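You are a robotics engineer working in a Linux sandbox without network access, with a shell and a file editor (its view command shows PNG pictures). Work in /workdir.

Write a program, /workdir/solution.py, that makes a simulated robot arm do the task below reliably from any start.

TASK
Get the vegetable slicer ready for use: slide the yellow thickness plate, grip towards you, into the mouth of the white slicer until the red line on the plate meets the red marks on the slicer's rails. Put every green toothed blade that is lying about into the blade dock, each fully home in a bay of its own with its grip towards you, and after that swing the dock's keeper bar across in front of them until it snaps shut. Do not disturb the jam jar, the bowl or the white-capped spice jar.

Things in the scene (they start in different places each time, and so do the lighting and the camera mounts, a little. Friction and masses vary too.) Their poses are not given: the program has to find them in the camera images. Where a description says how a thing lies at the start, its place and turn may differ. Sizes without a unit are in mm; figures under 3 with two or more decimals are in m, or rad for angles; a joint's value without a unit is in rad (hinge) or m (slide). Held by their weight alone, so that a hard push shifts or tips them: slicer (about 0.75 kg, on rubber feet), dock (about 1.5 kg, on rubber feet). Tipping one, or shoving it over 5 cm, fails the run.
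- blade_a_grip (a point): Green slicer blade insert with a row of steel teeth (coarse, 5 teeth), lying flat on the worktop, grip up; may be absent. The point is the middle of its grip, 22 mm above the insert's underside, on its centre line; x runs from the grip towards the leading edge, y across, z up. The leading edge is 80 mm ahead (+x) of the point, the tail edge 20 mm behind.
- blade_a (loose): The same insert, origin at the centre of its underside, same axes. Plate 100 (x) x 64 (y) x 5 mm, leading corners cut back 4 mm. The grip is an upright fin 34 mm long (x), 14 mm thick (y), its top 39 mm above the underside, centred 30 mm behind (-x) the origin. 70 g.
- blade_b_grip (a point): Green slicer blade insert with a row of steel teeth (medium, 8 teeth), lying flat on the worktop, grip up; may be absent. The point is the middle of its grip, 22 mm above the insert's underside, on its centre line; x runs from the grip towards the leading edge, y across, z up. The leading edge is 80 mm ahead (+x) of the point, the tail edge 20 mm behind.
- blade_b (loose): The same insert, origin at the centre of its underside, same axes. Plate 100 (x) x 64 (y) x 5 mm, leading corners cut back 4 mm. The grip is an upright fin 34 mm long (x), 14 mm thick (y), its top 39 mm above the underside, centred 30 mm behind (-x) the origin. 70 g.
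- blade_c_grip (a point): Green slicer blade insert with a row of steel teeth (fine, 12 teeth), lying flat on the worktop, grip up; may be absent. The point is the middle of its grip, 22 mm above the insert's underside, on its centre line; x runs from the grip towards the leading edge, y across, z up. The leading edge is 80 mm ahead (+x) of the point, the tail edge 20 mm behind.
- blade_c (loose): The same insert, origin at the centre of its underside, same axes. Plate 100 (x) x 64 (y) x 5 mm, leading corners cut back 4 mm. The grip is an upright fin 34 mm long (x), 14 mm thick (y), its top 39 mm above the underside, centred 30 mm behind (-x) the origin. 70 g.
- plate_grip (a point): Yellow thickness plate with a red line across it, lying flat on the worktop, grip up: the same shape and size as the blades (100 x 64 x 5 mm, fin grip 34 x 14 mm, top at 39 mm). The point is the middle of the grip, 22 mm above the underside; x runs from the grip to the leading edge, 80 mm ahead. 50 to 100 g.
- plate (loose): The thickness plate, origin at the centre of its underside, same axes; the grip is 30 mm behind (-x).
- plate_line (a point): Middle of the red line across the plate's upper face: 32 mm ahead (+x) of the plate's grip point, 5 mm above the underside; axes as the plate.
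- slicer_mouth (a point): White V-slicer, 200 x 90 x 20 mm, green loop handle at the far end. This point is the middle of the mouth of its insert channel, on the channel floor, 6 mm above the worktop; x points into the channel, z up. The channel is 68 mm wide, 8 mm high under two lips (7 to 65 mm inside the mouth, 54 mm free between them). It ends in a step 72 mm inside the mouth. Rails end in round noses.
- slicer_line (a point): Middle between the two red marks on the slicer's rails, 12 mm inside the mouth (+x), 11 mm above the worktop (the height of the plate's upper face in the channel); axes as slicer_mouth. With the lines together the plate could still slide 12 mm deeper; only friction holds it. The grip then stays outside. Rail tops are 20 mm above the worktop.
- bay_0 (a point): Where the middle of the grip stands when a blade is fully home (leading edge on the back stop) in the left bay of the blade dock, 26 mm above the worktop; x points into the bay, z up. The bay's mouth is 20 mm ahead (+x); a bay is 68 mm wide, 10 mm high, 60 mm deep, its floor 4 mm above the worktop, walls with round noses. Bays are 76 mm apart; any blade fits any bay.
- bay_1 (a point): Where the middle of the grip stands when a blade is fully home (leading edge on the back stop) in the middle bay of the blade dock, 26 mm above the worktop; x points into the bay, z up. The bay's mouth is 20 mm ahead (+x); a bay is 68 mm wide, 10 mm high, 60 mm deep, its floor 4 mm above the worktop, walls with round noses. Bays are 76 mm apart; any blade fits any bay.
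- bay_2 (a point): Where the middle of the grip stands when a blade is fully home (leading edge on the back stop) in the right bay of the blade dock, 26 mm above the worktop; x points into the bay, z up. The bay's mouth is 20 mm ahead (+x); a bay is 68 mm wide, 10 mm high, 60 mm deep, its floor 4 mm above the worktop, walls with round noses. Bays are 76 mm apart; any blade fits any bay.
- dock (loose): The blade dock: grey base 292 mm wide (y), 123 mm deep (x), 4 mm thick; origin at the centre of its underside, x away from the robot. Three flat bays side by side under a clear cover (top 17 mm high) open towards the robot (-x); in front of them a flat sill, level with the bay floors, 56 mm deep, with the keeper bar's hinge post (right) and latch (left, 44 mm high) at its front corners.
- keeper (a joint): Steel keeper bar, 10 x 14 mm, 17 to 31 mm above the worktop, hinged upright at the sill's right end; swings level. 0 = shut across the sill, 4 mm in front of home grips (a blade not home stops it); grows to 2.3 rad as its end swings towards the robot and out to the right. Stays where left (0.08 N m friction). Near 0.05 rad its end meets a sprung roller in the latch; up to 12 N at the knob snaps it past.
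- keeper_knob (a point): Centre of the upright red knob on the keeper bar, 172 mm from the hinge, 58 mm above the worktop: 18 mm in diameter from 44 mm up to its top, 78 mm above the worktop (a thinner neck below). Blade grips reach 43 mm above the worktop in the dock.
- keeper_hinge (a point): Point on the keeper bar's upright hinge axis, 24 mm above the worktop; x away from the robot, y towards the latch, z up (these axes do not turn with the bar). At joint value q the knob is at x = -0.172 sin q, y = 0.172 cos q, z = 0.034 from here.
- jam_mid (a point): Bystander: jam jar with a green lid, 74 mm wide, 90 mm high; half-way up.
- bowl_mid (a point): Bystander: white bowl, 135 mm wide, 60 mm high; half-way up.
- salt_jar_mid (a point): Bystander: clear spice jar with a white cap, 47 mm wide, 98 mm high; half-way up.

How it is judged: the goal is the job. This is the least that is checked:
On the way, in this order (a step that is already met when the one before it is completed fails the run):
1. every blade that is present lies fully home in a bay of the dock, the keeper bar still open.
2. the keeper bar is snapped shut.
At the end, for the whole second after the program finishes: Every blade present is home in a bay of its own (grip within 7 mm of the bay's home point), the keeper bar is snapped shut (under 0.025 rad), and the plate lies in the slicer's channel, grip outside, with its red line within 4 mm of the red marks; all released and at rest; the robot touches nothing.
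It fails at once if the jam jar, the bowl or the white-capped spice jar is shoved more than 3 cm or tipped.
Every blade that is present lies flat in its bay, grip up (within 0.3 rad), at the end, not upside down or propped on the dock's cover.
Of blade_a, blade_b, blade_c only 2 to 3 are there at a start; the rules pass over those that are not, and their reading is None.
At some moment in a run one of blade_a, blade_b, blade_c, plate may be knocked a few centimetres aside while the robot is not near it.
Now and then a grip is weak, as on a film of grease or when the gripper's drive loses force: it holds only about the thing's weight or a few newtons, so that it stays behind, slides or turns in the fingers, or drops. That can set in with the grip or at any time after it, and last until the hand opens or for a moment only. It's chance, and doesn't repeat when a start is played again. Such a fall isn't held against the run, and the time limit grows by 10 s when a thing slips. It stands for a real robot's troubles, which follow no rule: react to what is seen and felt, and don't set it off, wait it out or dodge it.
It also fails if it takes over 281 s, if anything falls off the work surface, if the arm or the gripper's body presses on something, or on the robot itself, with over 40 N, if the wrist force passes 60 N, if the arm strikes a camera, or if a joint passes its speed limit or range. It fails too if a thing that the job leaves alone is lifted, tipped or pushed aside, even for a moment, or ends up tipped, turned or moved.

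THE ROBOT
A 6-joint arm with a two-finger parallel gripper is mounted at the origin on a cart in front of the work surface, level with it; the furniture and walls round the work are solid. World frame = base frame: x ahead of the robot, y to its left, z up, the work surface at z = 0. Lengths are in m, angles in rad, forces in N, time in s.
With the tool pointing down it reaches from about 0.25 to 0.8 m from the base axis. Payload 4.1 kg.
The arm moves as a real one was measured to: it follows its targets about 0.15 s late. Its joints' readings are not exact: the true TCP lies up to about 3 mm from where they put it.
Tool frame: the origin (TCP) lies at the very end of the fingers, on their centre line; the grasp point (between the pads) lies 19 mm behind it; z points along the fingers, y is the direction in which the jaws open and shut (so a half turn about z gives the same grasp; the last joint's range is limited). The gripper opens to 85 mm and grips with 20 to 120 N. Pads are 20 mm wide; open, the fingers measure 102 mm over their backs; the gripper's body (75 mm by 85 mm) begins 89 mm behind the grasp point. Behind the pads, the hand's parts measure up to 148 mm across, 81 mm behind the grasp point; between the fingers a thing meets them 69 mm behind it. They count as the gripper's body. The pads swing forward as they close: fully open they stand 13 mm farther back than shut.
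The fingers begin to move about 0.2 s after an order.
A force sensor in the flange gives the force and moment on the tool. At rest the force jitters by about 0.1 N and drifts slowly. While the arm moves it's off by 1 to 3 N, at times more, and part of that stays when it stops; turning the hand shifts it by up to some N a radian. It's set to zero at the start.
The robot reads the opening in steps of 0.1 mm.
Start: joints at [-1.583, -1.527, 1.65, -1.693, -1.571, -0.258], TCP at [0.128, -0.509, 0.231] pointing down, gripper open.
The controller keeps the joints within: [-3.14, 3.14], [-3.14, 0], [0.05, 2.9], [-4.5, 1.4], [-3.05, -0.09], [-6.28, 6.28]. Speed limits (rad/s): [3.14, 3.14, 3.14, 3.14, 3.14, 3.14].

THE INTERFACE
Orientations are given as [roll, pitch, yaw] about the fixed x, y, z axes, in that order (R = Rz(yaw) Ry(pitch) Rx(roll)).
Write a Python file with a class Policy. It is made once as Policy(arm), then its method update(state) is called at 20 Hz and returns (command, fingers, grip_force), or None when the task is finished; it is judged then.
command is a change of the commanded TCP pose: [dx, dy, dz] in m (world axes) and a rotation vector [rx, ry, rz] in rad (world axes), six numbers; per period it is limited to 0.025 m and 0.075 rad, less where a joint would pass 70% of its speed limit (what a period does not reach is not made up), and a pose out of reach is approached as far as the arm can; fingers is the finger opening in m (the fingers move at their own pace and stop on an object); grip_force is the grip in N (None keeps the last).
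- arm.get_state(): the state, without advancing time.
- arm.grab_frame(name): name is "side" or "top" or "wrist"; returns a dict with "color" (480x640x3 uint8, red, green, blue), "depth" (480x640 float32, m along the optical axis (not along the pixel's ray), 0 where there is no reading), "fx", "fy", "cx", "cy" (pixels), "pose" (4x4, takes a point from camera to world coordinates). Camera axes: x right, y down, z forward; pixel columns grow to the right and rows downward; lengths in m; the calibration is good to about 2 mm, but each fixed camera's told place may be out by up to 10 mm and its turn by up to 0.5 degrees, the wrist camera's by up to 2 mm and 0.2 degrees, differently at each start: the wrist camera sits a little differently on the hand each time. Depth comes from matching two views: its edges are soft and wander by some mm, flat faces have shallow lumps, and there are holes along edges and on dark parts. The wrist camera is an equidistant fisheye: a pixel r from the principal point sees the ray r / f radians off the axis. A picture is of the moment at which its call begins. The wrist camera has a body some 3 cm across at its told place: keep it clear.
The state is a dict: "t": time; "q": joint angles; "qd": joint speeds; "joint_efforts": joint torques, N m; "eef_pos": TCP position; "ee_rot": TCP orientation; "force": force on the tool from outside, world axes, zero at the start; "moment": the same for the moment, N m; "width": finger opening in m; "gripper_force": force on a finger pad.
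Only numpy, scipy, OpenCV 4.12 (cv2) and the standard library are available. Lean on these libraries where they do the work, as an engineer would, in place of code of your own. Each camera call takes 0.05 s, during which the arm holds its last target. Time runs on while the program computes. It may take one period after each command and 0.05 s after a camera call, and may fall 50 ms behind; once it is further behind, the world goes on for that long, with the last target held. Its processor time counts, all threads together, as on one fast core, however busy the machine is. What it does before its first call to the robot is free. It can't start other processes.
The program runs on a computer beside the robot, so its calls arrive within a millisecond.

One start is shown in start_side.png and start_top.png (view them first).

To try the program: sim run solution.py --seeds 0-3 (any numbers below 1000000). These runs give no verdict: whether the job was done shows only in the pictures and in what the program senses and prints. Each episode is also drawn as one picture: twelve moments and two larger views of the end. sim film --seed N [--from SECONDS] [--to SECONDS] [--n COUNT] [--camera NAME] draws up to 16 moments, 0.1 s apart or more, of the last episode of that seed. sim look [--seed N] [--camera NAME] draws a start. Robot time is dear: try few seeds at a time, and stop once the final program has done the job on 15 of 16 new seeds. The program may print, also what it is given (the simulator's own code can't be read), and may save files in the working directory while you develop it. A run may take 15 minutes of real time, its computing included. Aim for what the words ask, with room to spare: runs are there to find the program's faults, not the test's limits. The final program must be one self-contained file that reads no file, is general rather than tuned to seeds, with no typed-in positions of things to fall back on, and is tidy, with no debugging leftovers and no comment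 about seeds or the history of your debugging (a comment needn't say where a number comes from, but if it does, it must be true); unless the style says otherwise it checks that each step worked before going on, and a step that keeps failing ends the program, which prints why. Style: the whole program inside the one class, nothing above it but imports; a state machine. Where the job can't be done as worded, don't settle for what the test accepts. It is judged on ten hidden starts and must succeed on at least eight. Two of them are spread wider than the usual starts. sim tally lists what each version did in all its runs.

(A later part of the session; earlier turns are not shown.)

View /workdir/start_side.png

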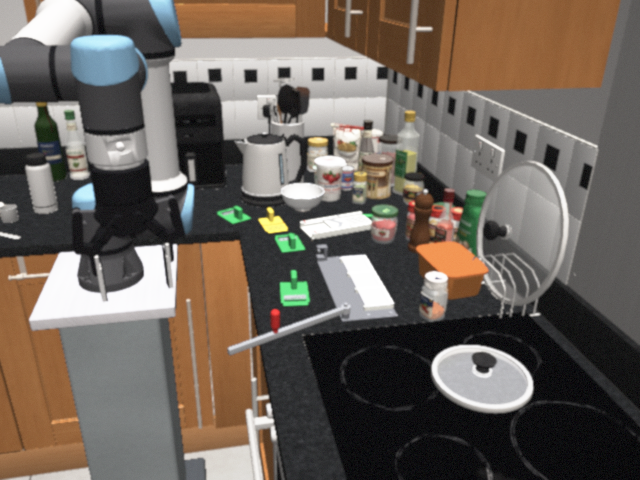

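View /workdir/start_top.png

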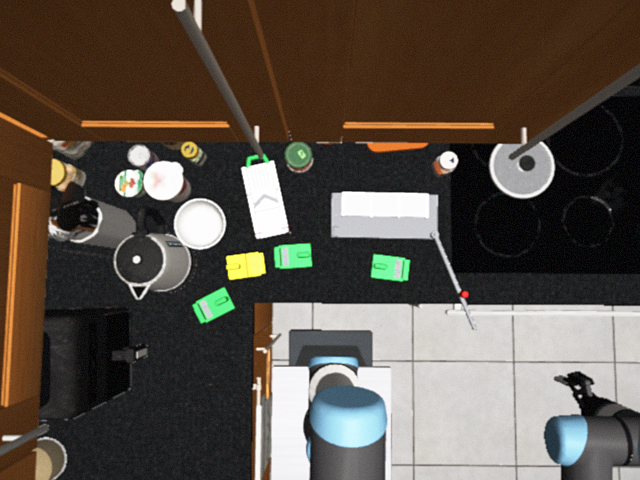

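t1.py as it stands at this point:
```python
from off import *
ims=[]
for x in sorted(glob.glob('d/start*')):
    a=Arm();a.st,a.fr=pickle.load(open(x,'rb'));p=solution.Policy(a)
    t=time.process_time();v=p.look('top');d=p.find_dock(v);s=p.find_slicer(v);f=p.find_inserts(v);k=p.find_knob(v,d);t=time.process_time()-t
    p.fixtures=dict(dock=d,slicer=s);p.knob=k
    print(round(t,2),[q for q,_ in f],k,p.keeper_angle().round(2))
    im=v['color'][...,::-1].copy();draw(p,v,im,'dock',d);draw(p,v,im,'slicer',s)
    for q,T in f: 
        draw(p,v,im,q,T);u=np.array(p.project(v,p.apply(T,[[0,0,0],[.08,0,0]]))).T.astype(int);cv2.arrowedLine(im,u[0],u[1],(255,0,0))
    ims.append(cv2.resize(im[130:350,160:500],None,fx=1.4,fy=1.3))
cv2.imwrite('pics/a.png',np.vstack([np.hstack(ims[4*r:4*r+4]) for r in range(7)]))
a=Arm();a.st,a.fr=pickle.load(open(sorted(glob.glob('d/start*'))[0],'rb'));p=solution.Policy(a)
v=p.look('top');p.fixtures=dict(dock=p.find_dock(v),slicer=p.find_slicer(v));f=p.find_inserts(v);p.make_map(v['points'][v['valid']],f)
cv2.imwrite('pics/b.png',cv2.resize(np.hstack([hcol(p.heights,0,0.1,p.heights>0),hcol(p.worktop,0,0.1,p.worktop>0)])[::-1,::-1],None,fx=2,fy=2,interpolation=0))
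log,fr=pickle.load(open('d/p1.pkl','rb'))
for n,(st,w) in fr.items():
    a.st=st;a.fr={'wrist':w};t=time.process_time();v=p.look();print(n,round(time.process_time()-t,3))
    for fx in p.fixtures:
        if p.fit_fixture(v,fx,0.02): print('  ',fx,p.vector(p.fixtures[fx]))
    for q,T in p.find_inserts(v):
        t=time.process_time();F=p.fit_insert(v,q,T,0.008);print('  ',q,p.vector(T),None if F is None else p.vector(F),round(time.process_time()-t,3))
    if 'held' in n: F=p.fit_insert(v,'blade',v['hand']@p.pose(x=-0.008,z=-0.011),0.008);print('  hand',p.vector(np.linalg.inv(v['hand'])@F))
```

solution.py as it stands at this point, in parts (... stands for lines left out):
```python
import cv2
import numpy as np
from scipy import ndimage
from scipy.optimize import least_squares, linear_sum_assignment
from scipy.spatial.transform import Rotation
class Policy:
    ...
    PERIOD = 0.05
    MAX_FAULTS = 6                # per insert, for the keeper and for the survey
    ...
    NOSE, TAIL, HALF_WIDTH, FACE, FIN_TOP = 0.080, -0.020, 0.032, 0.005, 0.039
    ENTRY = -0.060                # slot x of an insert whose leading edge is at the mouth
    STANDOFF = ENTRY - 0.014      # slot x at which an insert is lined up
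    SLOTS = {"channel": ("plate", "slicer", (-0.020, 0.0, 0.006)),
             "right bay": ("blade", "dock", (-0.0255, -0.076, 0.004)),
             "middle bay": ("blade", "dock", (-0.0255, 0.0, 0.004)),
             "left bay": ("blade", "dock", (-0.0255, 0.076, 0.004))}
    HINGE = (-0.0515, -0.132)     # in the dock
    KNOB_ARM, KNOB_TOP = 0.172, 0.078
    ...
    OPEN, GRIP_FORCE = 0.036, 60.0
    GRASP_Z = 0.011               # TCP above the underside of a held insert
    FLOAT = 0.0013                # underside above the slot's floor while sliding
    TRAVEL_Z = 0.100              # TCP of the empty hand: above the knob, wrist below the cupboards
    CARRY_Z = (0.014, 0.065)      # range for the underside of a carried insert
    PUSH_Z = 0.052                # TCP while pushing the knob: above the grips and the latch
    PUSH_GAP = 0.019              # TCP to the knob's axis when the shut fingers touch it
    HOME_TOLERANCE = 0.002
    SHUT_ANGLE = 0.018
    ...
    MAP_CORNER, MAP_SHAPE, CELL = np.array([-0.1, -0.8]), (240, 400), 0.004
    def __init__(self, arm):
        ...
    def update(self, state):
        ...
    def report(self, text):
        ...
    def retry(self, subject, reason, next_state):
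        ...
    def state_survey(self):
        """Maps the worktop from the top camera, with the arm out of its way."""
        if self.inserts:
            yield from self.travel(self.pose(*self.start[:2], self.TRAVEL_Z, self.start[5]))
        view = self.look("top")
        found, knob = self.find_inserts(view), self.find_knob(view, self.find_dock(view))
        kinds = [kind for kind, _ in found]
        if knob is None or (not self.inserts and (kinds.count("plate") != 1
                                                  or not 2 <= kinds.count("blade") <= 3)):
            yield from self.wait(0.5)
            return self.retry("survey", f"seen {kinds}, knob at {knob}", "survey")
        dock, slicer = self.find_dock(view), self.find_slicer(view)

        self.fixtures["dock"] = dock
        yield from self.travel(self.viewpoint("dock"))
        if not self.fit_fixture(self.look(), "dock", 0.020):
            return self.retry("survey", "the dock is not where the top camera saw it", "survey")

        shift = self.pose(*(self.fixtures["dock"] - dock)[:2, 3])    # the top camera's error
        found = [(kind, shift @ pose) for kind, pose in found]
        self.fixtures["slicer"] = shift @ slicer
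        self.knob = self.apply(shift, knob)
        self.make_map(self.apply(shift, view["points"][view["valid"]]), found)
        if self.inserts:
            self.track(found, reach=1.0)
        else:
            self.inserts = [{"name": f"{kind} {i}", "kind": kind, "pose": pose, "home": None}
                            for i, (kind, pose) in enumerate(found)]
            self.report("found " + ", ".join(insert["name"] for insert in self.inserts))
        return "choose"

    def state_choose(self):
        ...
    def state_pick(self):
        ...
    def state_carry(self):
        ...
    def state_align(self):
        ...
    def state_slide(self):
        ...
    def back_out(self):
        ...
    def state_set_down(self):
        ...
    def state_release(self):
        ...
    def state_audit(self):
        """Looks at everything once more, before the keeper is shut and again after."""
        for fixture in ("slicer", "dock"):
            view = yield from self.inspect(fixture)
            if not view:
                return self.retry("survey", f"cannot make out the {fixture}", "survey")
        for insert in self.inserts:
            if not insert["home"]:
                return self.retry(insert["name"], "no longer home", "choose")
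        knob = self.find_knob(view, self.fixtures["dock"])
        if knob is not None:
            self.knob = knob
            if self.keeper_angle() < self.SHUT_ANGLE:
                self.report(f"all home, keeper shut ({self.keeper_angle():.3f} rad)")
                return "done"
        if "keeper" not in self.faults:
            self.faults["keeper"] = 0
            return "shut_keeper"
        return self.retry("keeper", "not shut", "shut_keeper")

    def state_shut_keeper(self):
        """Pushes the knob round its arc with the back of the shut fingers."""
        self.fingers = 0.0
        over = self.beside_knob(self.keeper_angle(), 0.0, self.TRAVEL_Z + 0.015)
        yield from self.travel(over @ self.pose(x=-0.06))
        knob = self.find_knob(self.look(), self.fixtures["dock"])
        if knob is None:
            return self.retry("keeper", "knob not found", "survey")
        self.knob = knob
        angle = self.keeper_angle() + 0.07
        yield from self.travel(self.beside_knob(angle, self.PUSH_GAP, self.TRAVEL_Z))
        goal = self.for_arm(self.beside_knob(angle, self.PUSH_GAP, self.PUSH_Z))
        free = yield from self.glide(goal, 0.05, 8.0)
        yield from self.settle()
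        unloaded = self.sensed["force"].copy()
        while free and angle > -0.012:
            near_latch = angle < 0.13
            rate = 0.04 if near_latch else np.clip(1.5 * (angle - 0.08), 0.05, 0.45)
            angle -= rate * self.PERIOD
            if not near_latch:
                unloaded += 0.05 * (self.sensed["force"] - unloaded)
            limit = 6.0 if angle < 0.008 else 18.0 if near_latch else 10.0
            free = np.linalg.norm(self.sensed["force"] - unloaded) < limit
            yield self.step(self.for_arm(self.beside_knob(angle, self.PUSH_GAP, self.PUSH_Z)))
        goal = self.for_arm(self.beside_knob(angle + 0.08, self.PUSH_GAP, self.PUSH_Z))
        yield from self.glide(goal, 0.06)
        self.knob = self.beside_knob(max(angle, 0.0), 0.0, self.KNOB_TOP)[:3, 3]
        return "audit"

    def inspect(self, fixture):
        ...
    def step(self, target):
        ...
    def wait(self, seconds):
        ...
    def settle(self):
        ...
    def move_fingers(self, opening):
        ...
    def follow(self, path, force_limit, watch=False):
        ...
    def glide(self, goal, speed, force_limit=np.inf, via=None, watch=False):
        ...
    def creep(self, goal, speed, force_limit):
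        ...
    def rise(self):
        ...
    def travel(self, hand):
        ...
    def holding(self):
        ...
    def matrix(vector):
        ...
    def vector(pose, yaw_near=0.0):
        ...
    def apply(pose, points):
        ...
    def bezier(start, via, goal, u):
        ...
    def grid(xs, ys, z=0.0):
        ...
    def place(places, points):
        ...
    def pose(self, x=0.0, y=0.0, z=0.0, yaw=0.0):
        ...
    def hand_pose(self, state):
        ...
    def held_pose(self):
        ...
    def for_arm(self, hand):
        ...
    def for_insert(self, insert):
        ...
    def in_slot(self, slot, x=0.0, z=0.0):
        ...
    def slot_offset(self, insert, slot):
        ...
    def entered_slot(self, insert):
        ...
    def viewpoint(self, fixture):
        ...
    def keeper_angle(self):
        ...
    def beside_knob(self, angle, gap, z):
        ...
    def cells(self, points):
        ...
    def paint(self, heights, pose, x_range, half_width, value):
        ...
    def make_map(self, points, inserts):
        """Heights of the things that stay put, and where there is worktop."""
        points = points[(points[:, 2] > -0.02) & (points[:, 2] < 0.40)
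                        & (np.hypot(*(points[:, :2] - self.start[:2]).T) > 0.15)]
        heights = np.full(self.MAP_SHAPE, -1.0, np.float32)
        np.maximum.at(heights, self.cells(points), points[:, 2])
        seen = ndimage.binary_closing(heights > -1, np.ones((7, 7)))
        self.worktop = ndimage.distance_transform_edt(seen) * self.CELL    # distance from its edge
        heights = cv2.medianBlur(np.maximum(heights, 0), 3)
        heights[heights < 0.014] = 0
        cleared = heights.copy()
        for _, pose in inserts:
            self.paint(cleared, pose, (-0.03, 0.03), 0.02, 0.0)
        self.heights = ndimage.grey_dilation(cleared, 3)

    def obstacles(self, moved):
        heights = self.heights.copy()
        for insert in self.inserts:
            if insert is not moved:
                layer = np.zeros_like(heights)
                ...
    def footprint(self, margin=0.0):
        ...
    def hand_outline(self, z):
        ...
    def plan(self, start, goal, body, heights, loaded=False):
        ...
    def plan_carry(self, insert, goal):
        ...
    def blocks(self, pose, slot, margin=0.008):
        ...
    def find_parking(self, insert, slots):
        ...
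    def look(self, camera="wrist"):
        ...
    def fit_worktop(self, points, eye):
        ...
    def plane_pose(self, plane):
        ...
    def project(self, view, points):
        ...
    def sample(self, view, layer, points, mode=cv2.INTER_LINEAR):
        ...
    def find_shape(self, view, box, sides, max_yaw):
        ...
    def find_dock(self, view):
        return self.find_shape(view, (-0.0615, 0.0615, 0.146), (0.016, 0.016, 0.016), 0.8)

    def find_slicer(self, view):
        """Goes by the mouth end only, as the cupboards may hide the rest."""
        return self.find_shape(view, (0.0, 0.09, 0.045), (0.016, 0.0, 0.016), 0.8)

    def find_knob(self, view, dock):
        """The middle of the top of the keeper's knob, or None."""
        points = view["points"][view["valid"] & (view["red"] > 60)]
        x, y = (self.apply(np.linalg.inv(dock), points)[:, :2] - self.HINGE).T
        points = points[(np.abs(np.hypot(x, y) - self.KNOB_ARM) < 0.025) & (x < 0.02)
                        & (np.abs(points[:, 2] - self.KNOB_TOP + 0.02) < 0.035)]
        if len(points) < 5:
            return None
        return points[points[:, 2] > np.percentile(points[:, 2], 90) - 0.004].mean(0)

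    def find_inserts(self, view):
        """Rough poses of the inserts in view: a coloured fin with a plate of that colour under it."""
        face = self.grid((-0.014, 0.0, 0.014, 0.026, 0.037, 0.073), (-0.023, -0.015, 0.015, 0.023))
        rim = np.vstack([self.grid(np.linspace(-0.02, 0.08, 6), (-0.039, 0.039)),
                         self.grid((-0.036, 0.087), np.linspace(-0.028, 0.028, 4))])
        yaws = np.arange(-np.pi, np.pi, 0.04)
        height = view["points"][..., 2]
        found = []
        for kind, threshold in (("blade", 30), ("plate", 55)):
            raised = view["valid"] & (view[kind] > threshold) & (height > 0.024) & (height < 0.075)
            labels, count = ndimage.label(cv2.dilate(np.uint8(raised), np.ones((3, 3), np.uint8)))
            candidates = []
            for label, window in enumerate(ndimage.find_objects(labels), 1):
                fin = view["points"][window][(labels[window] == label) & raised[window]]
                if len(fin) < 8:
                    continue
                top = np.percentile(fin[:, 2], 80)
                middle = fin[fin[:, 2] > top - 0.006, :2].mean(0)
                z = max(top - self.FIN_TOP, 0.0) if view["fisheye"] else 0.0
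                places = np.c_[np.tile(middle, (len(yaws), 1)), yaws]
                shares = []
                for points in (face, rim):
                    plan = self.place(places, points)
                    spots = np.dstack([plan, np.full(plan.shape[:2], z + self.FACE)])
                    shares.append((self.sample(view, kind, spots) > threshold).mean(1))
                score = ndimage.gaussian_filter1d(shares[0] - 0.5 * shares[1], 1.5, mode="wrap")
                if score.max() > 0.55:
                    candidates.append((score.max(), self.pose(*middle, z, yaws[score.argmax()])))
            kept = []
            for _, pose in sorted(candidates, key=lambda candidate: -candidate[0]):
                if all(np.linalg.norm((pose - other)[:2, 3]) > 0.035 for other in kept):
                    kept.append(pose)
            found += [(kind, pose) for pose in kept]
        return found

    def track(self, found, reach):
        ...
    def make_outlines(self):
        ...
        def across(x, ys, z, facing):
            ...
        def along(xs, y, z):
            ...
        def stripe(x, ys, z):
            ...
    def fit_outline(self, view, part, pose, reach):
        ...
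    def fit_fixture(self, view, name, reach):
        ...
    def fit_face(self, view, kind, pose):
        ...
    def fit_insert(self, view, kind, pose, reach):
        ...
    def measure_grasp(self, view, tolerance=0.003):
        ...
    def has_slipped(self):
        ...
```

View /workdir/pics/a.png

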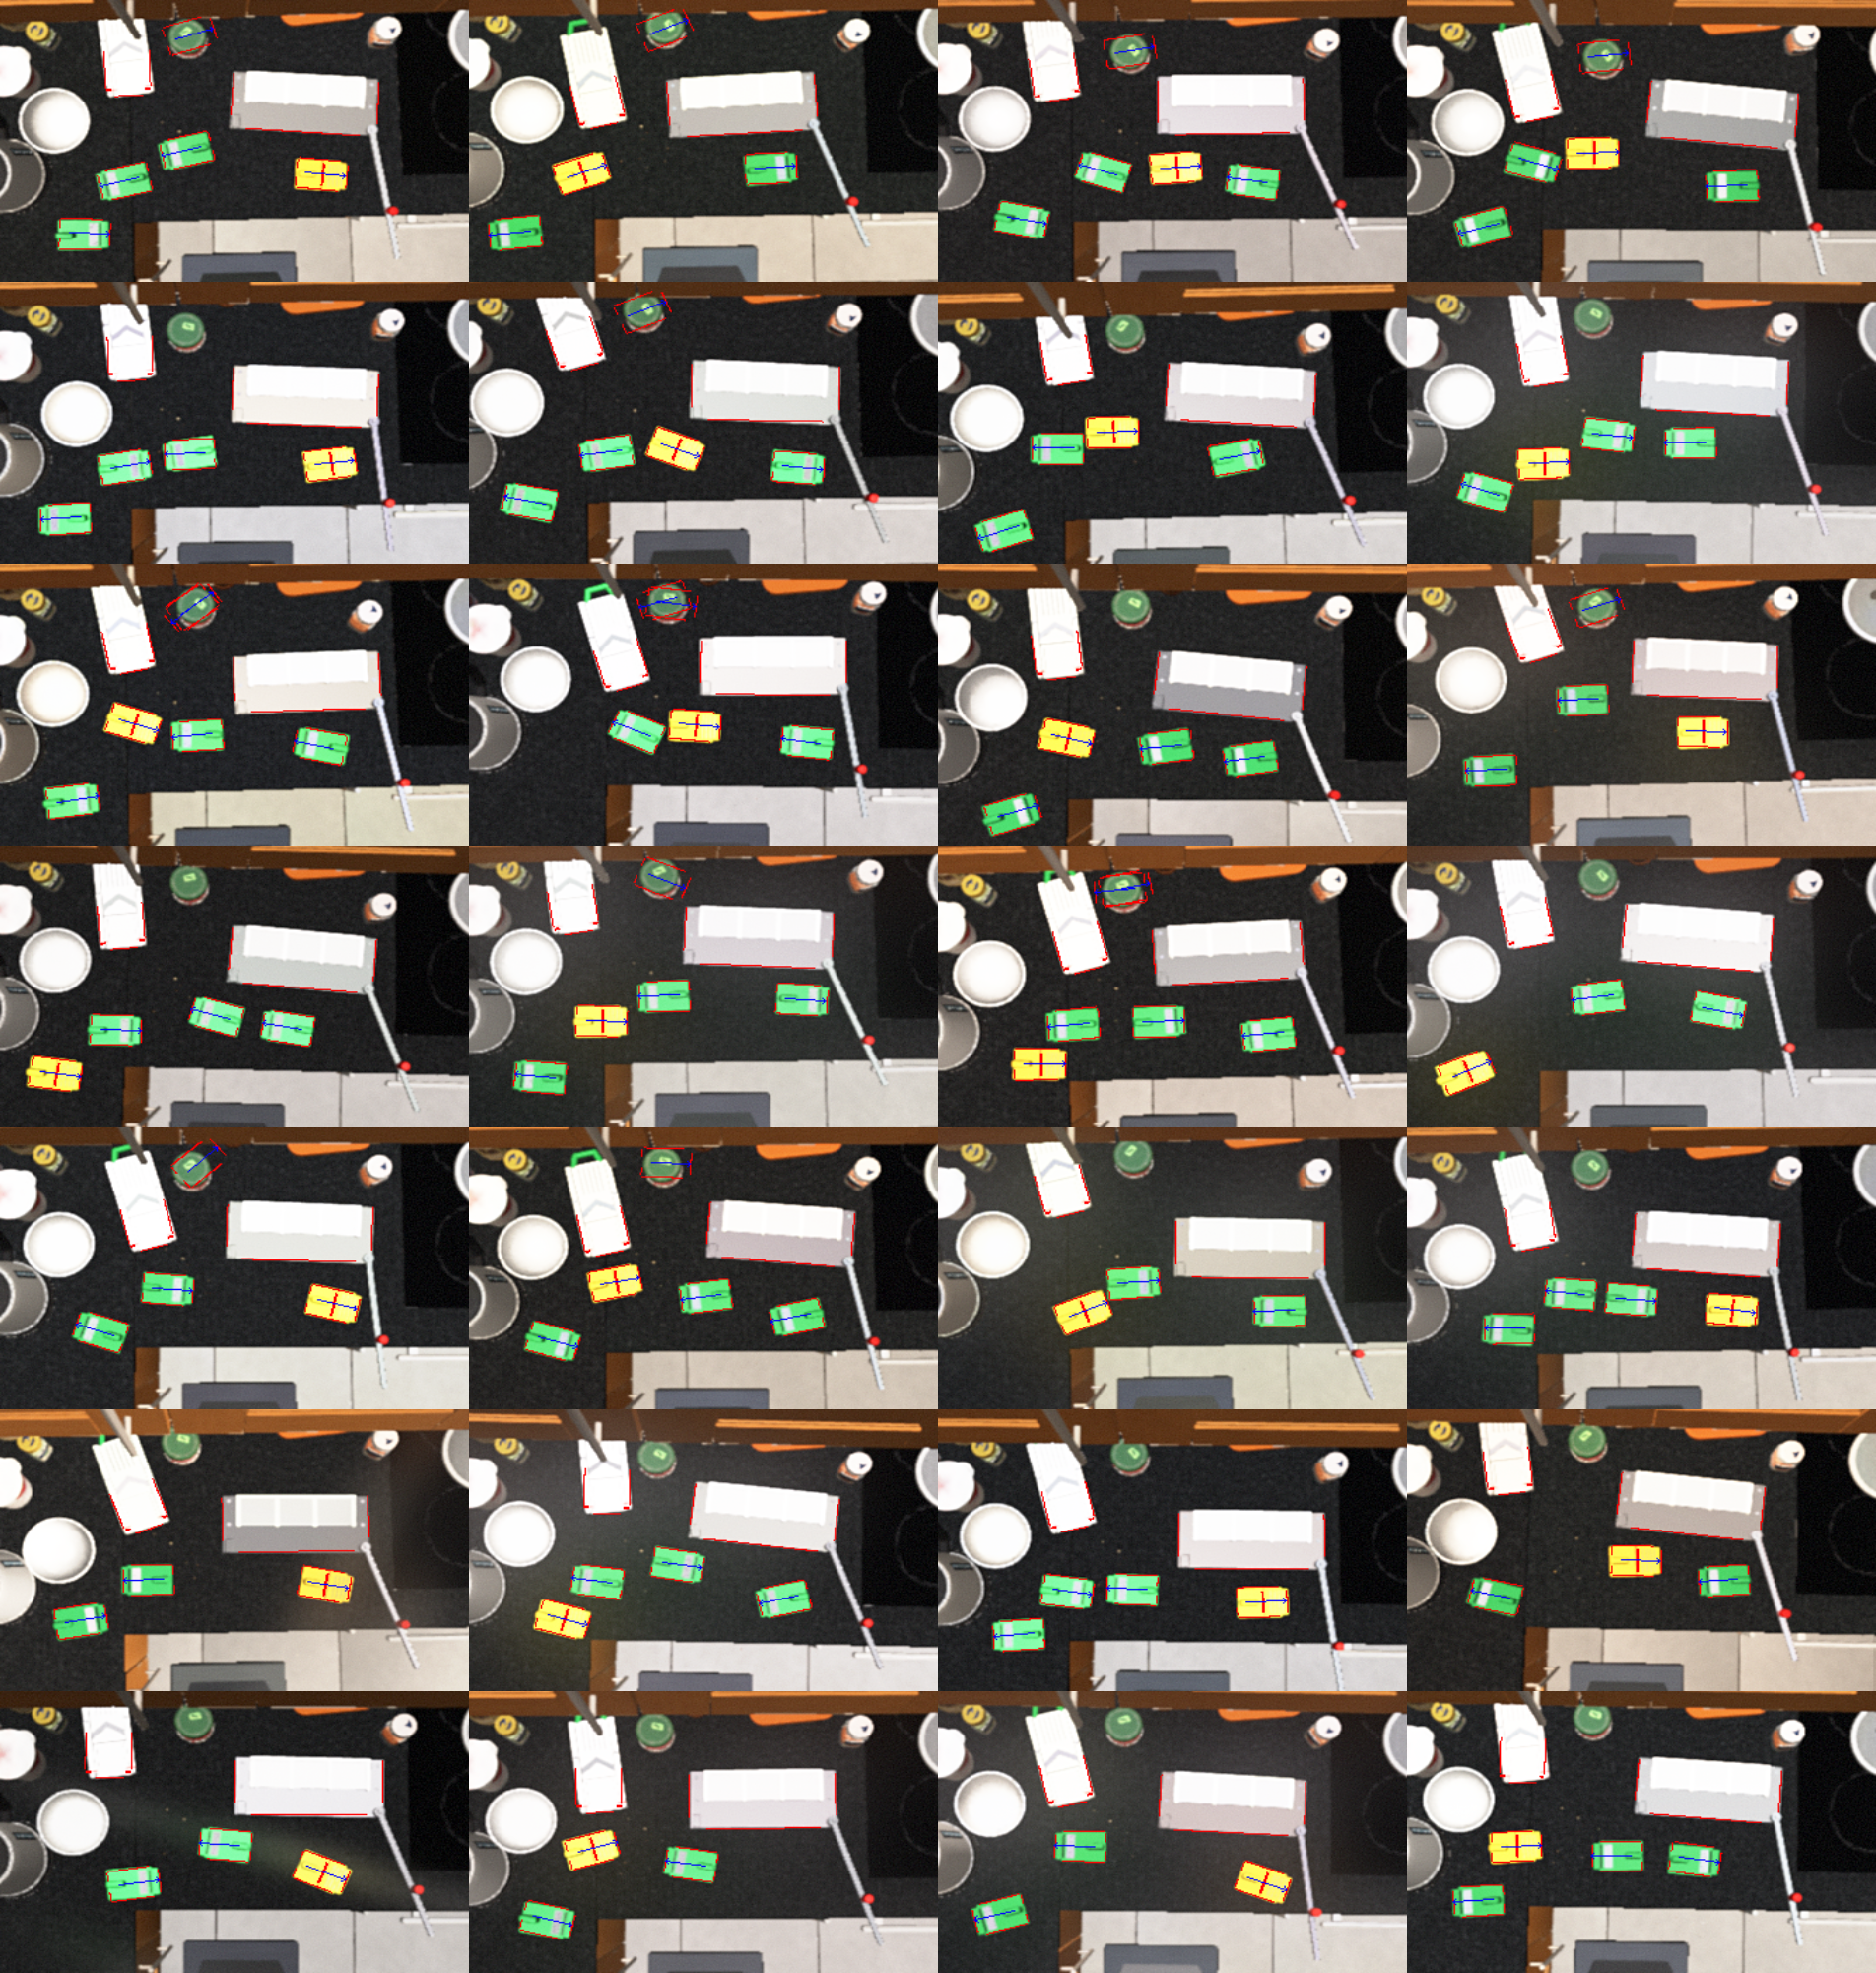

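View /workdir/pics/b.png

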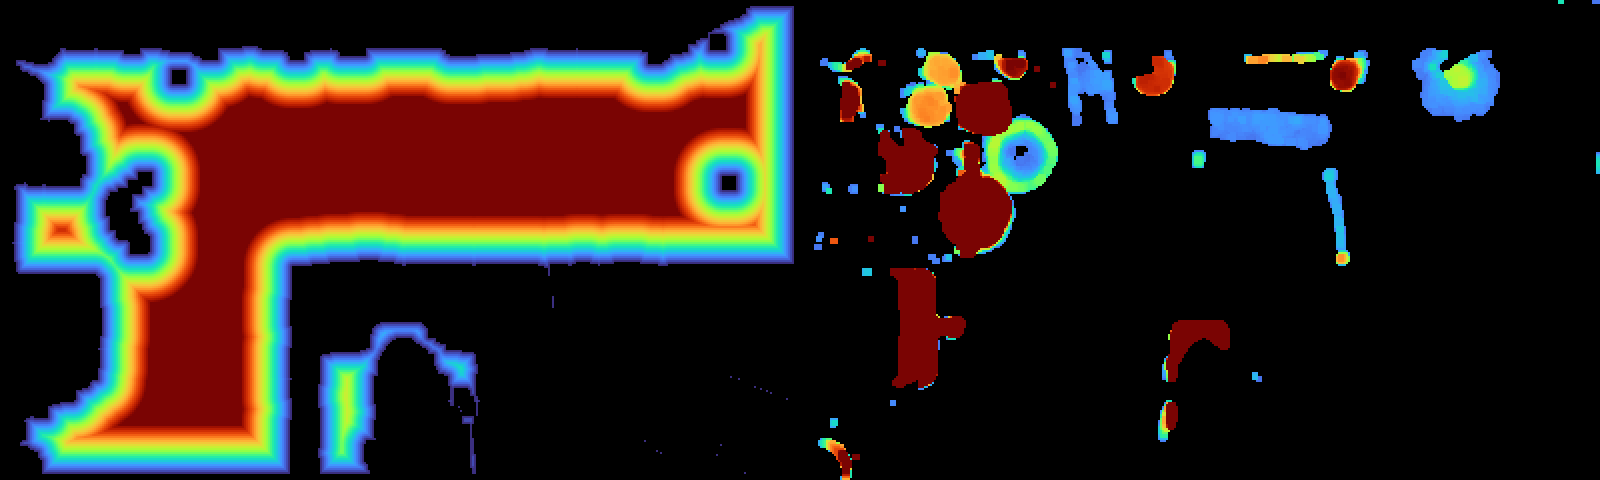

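```bash
cd /workdir; python3 - <<'E'
s=open('solution.py').read()
s=s.replace('''                    shares.append((self.sample(view, kind, spots) > threshold).mean(1))
''','''                    low = self.sample(view, "points", spots, cv2.INTER_NEAREST)[..., 2] < top - 0.008
                    shares.append((low & (self.sample(view, kind, spots) > threshold)).mean(1))
''')
s=s.replace('''                if score.max() > 0.55:''','''                if score.max() > 0.5:''')
a=s.index('        view = self.look("top")\n        found, knob');b=s.index('        found = [(kind, shift')
s=s[:a]+'''        view = self.look("top")
        rough = {"dock": self.find_dock(view), "slicer": self.find_slicer(view)}
        self.fixtures = dict(rough)
        found, knob = self.find_inserts(view), self.find_knob(view)
        kinds = [kind for kind, _ in found]
        complete = kinds.count("plate") == 1 and 2 <= kinds.count("blade") <= 3
        if knob is None or not (complete or self.inserts):
            yield from self.wait(0.5)
            return self.retry("survey", f"seen {kinds}, knob at {knob}", "survey")
        for name in rough:
            yield from self.travel(self.viewpoint(name))
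            if not self.fit_fixture(self.look(), name, 0.020):
                return self.retry("survey", f"cannot make out the {name}", "survey")

        errors = [(self.fixtures[name] - pose)[:2, 3] for name, pose in rough.items()]
        shift = self.pose(*np.mean(errors, 0))    # the top camera's error
'''+s[b:]
s=s.replace('''        self.fixtures["slicer"] = shift @ slicer
''','')
s=s.replace('''        if self.inserts:
            yield from self.travel(self.pose(*self.start[:2], self.TRAVEL_Z, self.start[5]))
''','''        if np.linalg.norm(self.target[:2] - self.start[:2]) > 0.05:
            yield from self.travel(self.matrix(self.start))
''')
s=s.replace('self.find_knob(view, self.fixtures["dock"])','self.find_knob(view)').replace('self.find_knob(self.look(), self.fixtures["dock"])','self.find_knob(self.look())')
s=s.replace('def find_knob(self, view, dock):','def find_knob(self, view):').replace('np.linalg.inv(dock), points)[:, :2]','np.linalg.inv(self.fixtures["dock"]), points)[:, :2]')
s=s.replace('''        cleared = heights.copy()
        for _, pose in inserts:
            self.paint(cleared, pose, (-0.03, 0.03), 0.02, 0.0)
        self.heights = ndimage.grey_dilation(cleared, 3)
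''','''        for _, pose in inserts:
            self.paint(heights, pose, (-0.03, 0.03), 0.02, 0.0)
        thin = np.zeros_like(heights)    # latch and bar: too thin for the top camera's depth
        dock = self.fixtures["dock"]
        bar = dock @ self.pose(*self.HINGE, yaw=self.keeper_angle() + np.pi / 2)
        self.paint(thin, dock @ self.pose(y=0.137), (-0.062, -0.036), 0.009, 0.044)
        self.paint(thin, bar, (-0.009, 0.275), 0.007, 0.036)
        self.heights = ndimage.grey_dilation(np.maximum(heights, thin), 3)
''')
open('solution.py','w').write(s)
E
python3 - <<'E'
import re
s=open('/workdir/t1.py').read().replace("k=p.find_knob(v,d)","p.fixtures=dict(dock=d);k=p.find_knob(v)").replace("f=p.find_inserts(v);p.make_map","f=p.find_inserts(v);p.knob=p.find_knob(v);p.make_map")
open('/workdir/t1.py','w').write(s)
E
python3 t1.py | head -28
cat > devtail.py <<'E'

import pickle, time
Base = Policy
class Policy(Base):
    def __init__(s, arm):
        Base.__init__(s, arm); s.log=[]; s.views=[]; s.last=None; s.trace=[]
    def look(s, camera="wrist"):
        st=s.arm.get_state(); v=Base.look(s,camera)
        s.views.append((s.state,camera,st,{k:v[k] for k in ('color','depth','fx','fy','cx','cy','pose')}))
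        return v
    def fit_fixture(s,v,n,r):
        ok=Base.fit_fixture(s,v,n,r); s.trace.append((s.sensed['t'],s.state,n,ok,s.vector(s.fixtures[n]))); return ok
    def measure_grasp(s,v,tolerance=0.003):
        ok=Base.measure_grasp(s,v,tolerance); s.trace.append((s.sensed['t'],s.state,'grasp',ok,s.vector(np.linalg.inv(v['hand'])@s.job['pose']), s.slot_offset(s.job,s.slot) if s.slot else None)); return ok
    def plan_carry(s,i,g):
        r=Base.plan_carry(s,i,g)
        if s.state=='carry': s.trace.append((s.sensed['t'],s.state,'height',r[2],r[0]))
        return r
    def update(s, st):
        try: r=Base.update(s,st)
        except Exception:
            import traceback; print(traceback.format_exc()); r=None
        s.log.append((s.state,st,s.target.copy()))
        if r is None:
            k='%d'%round(1e4*s.views[0][3]['pose'][2,3])+'_%d'%round(1e4*s.views[0][3]['pose'][0,3])
            pickle.dump((s.log,s.views,s.trace),open(f'/workdir/d/run_{k}.pkl','wb')); print('saved',k)
        return r
E
cat solution.py devtail.py > dev.py; sim run dev.py --seeds 2
```

```text
0.66 ['blade', 'blade', 'blade', 'plate'] [ 0.343 -0.283  0.075] 1.81
0.67 ['blade', 'blade', 'plate'] [ 0.343  -0.2635  0.0723] 1.89
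0.68 ['blade', 'blade', 'blade', 'plate'] [ 0.3535 -0.3137  0.0676] 1.96
0.64 ['blade', 'blade', 'blade', 'plate'] [ 0.3367 -0.3003  0.0711] 1.88
0.63 ['blade', 'blade', 'blade', 'plate'] [ 0.3313 -0.2834  0.0715] 1.74
0.63 ['blade', 'blade', 'blade', 'plate'] [ 0.3275 -0.3308  0.0702] 1.94
0.66 ['blade', 'blade', 'blade', 'plate'] [ 0.3454 -0.3171  0.0718] 2.01
0.64 ['blade', 'blade', 'blade', 'plate'] [ 0.3574 -0.3325  0.0716] 1.94
0.65 ['blade', 'blade', 'blade', 'plate'] [ 0.3295 -0.3185  0.0692] 1.75
0.64 ['blade', 'blade', 'plate'] [ 0.3701 -0.2715  0.071 ] 1.71
0.64 ['blade', 'blade', 'blade', 'plate'] [ 0.3279 -0.2867  0.0713] 2.03
0.64 ['blade', 'blade', 'plate'] [ 0.336  -0.3052  0.0702] 1.84
0.64 ['blade', 'blade', 'blade', 'plate'] [ 0.3407 -0.3192  0.0734] 2.0
0.64 ['blade', 'blade', 'blade', 'plate'] [ 0.3772 -0.2863  0.0702] 2.04
0.66 ['blade', 'blade', 'blade', 'plate'] [ 0.3746 -0.2855  0.0725] 1.87
0.64 ['blade', 'blade', 'plate'] [ 0.3692 -0.2545  0.0727] 1.87
0.64 ['blade', 'blade', 'plate'] [ 0.3302 -0.2743  0.0748] 1.7
0.64 ['blade', 'blade', 'blade', 'plate'] [ 0.3482 -0.2923  0.0741] 1.89
0.64 ['blade', 'blade', 'plate'] [ 0.2931 -0.3249  0.0706] 1.93
0.63 ['blade', 'blade', 'blade', 'plate'] [ 0.3265 -0.2741  0.069 ] 1.85
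0.63 ['blade', 'blade', 'plate'] [ 0.3342 -0.3317  0.0727] 1.9
0.63 ['blade', 'blade', 'blade', 'plate'] [ 0.3813 -0.3112  0.0699] 2.08
0.65 ['blade', 'blade', 'blade', 'plate'] [ 0.3183 -0.3084  0.0727] 1.7
0.64 ['blade', 'blade', 'plate'] [ 0.3594 -0.2965  0.0752] 1.98
0.63 ['blade', 'blade', 'plate'] [ 0.3641 -0.3145  0.0719] 1.94
0.64 ['blade', 'blade', 'plate'] [ 0.3513 -0.2983  0.0711] 1.9
0.63 ['blade', 'blade', 'plate'] [ 0.3186 -0.2855  0.0673] 1.75
0.64 ['blade', 'blade', 'blade', 'plate'] [ 0.3579 -0.3083  0.0682] 1.83
seed 2: stopped at 205.50 s: the program stopped with an error, or used up its computing time (205.5 s, 1.6 s of it while the program computed)
  peaks (forces smoothed over 0.04 s; joint_speed as a share of its limit): {'wrist_N': 14.52, 'joint_speed': 0.57}
  printed:
    Traceback (most recent call last):
      File "/workdir/dev.py", line 905, in update
        pickle.dump((s.log,s.views,s.trace),open(f'/workdir/d/run_{k}.pkl','wb')); print('saved',k)
        ~~~~~~~~~~~^^^^^^^^^^^^^^^^^^^^^^^^^^^^^^^^^^^^^^^^^^^^^^^^^^^^^^^^^^^^^^
    OSError: [Errno 27] File too large
       5.5 s  survey: found blade 0, blade 1, blade 2, plate 3
       5.6 s  choose: blade 2 -> left bay
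      12.3 s  carry: blade 2: slipped or snagged on the way
      15.4 s  choose: blade 2 -> left bay
      31.8 s  release: blade 2 is home in the left bay (-0.0 mm)
      31.9 s  choose: plate 3 -> channel
      49.1 s  release: plate 3 is home in the channel (+0.1 mm)
      49.2 s  choose: blade 0 -> right bay
      68.0 s  release: blade 0 is home in the right bay (+0.1 mm)
      68.1 s  choose: blade 1 -> middle bay
      87.3 s  release: blade 1 is home in the middle bay (+0.1 mm)
      91.2 s  audit: plate 3: no longer home
     100.7 s  release: plate 3 is home in the channel (+0.1 mm)
     120.1 s  audit: blade 1: no longer home
     130.2 s  pick: blade 1: its run-in is no longer free
     130.3 s  choose: blade 1 -> middle bay
     153.7 s  release: blade 1: not home
     160.7 s  release: blade 1: not home
     167.6 s  release: blade 1: not home
     184.0 s  pick: blade 1: it sits badly in the fingers
     205.5 s  slide: giving up, blade 1: snagged in the middle bay
seed 2 drawn, picture: /workdir/pics/film_30_2.png
1 run
```

View /workdir/pics/film_30_2.png

```bash
cd /workdir; ls -la d | tail -35 | grep run; wc -l solution.py; sim film --seed 2 --from 102 --to 135 --n 16 --camera wrist
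```

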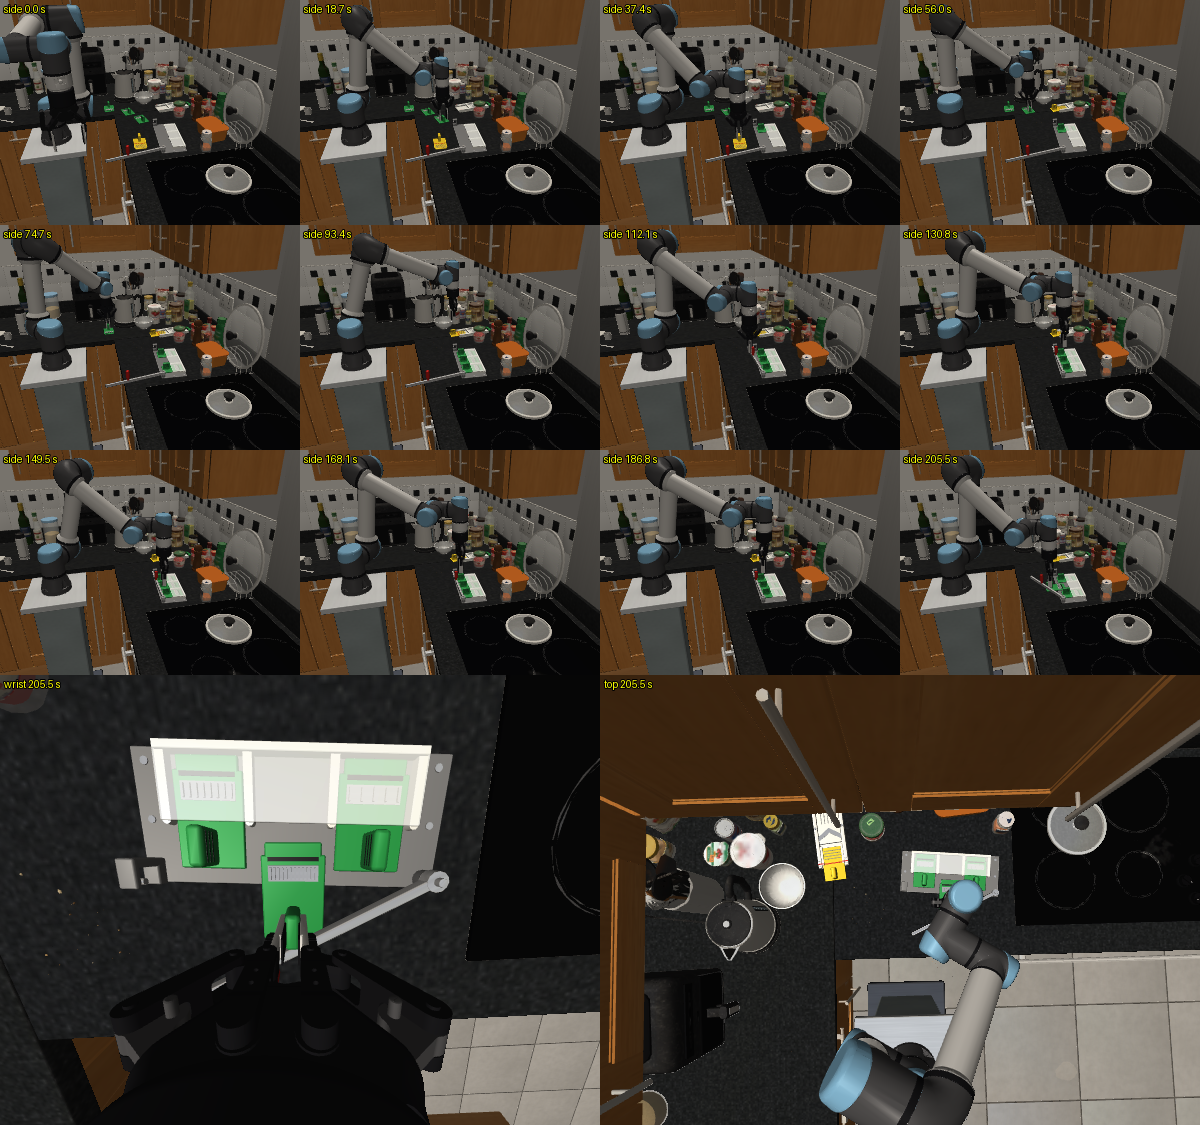

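```text
-rw-r--r-- 1 agent agent 67108864 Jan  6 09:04 run_13955_3960.pkl
879 solution.py
picture: /workdir/pics/part_0_2.png
```

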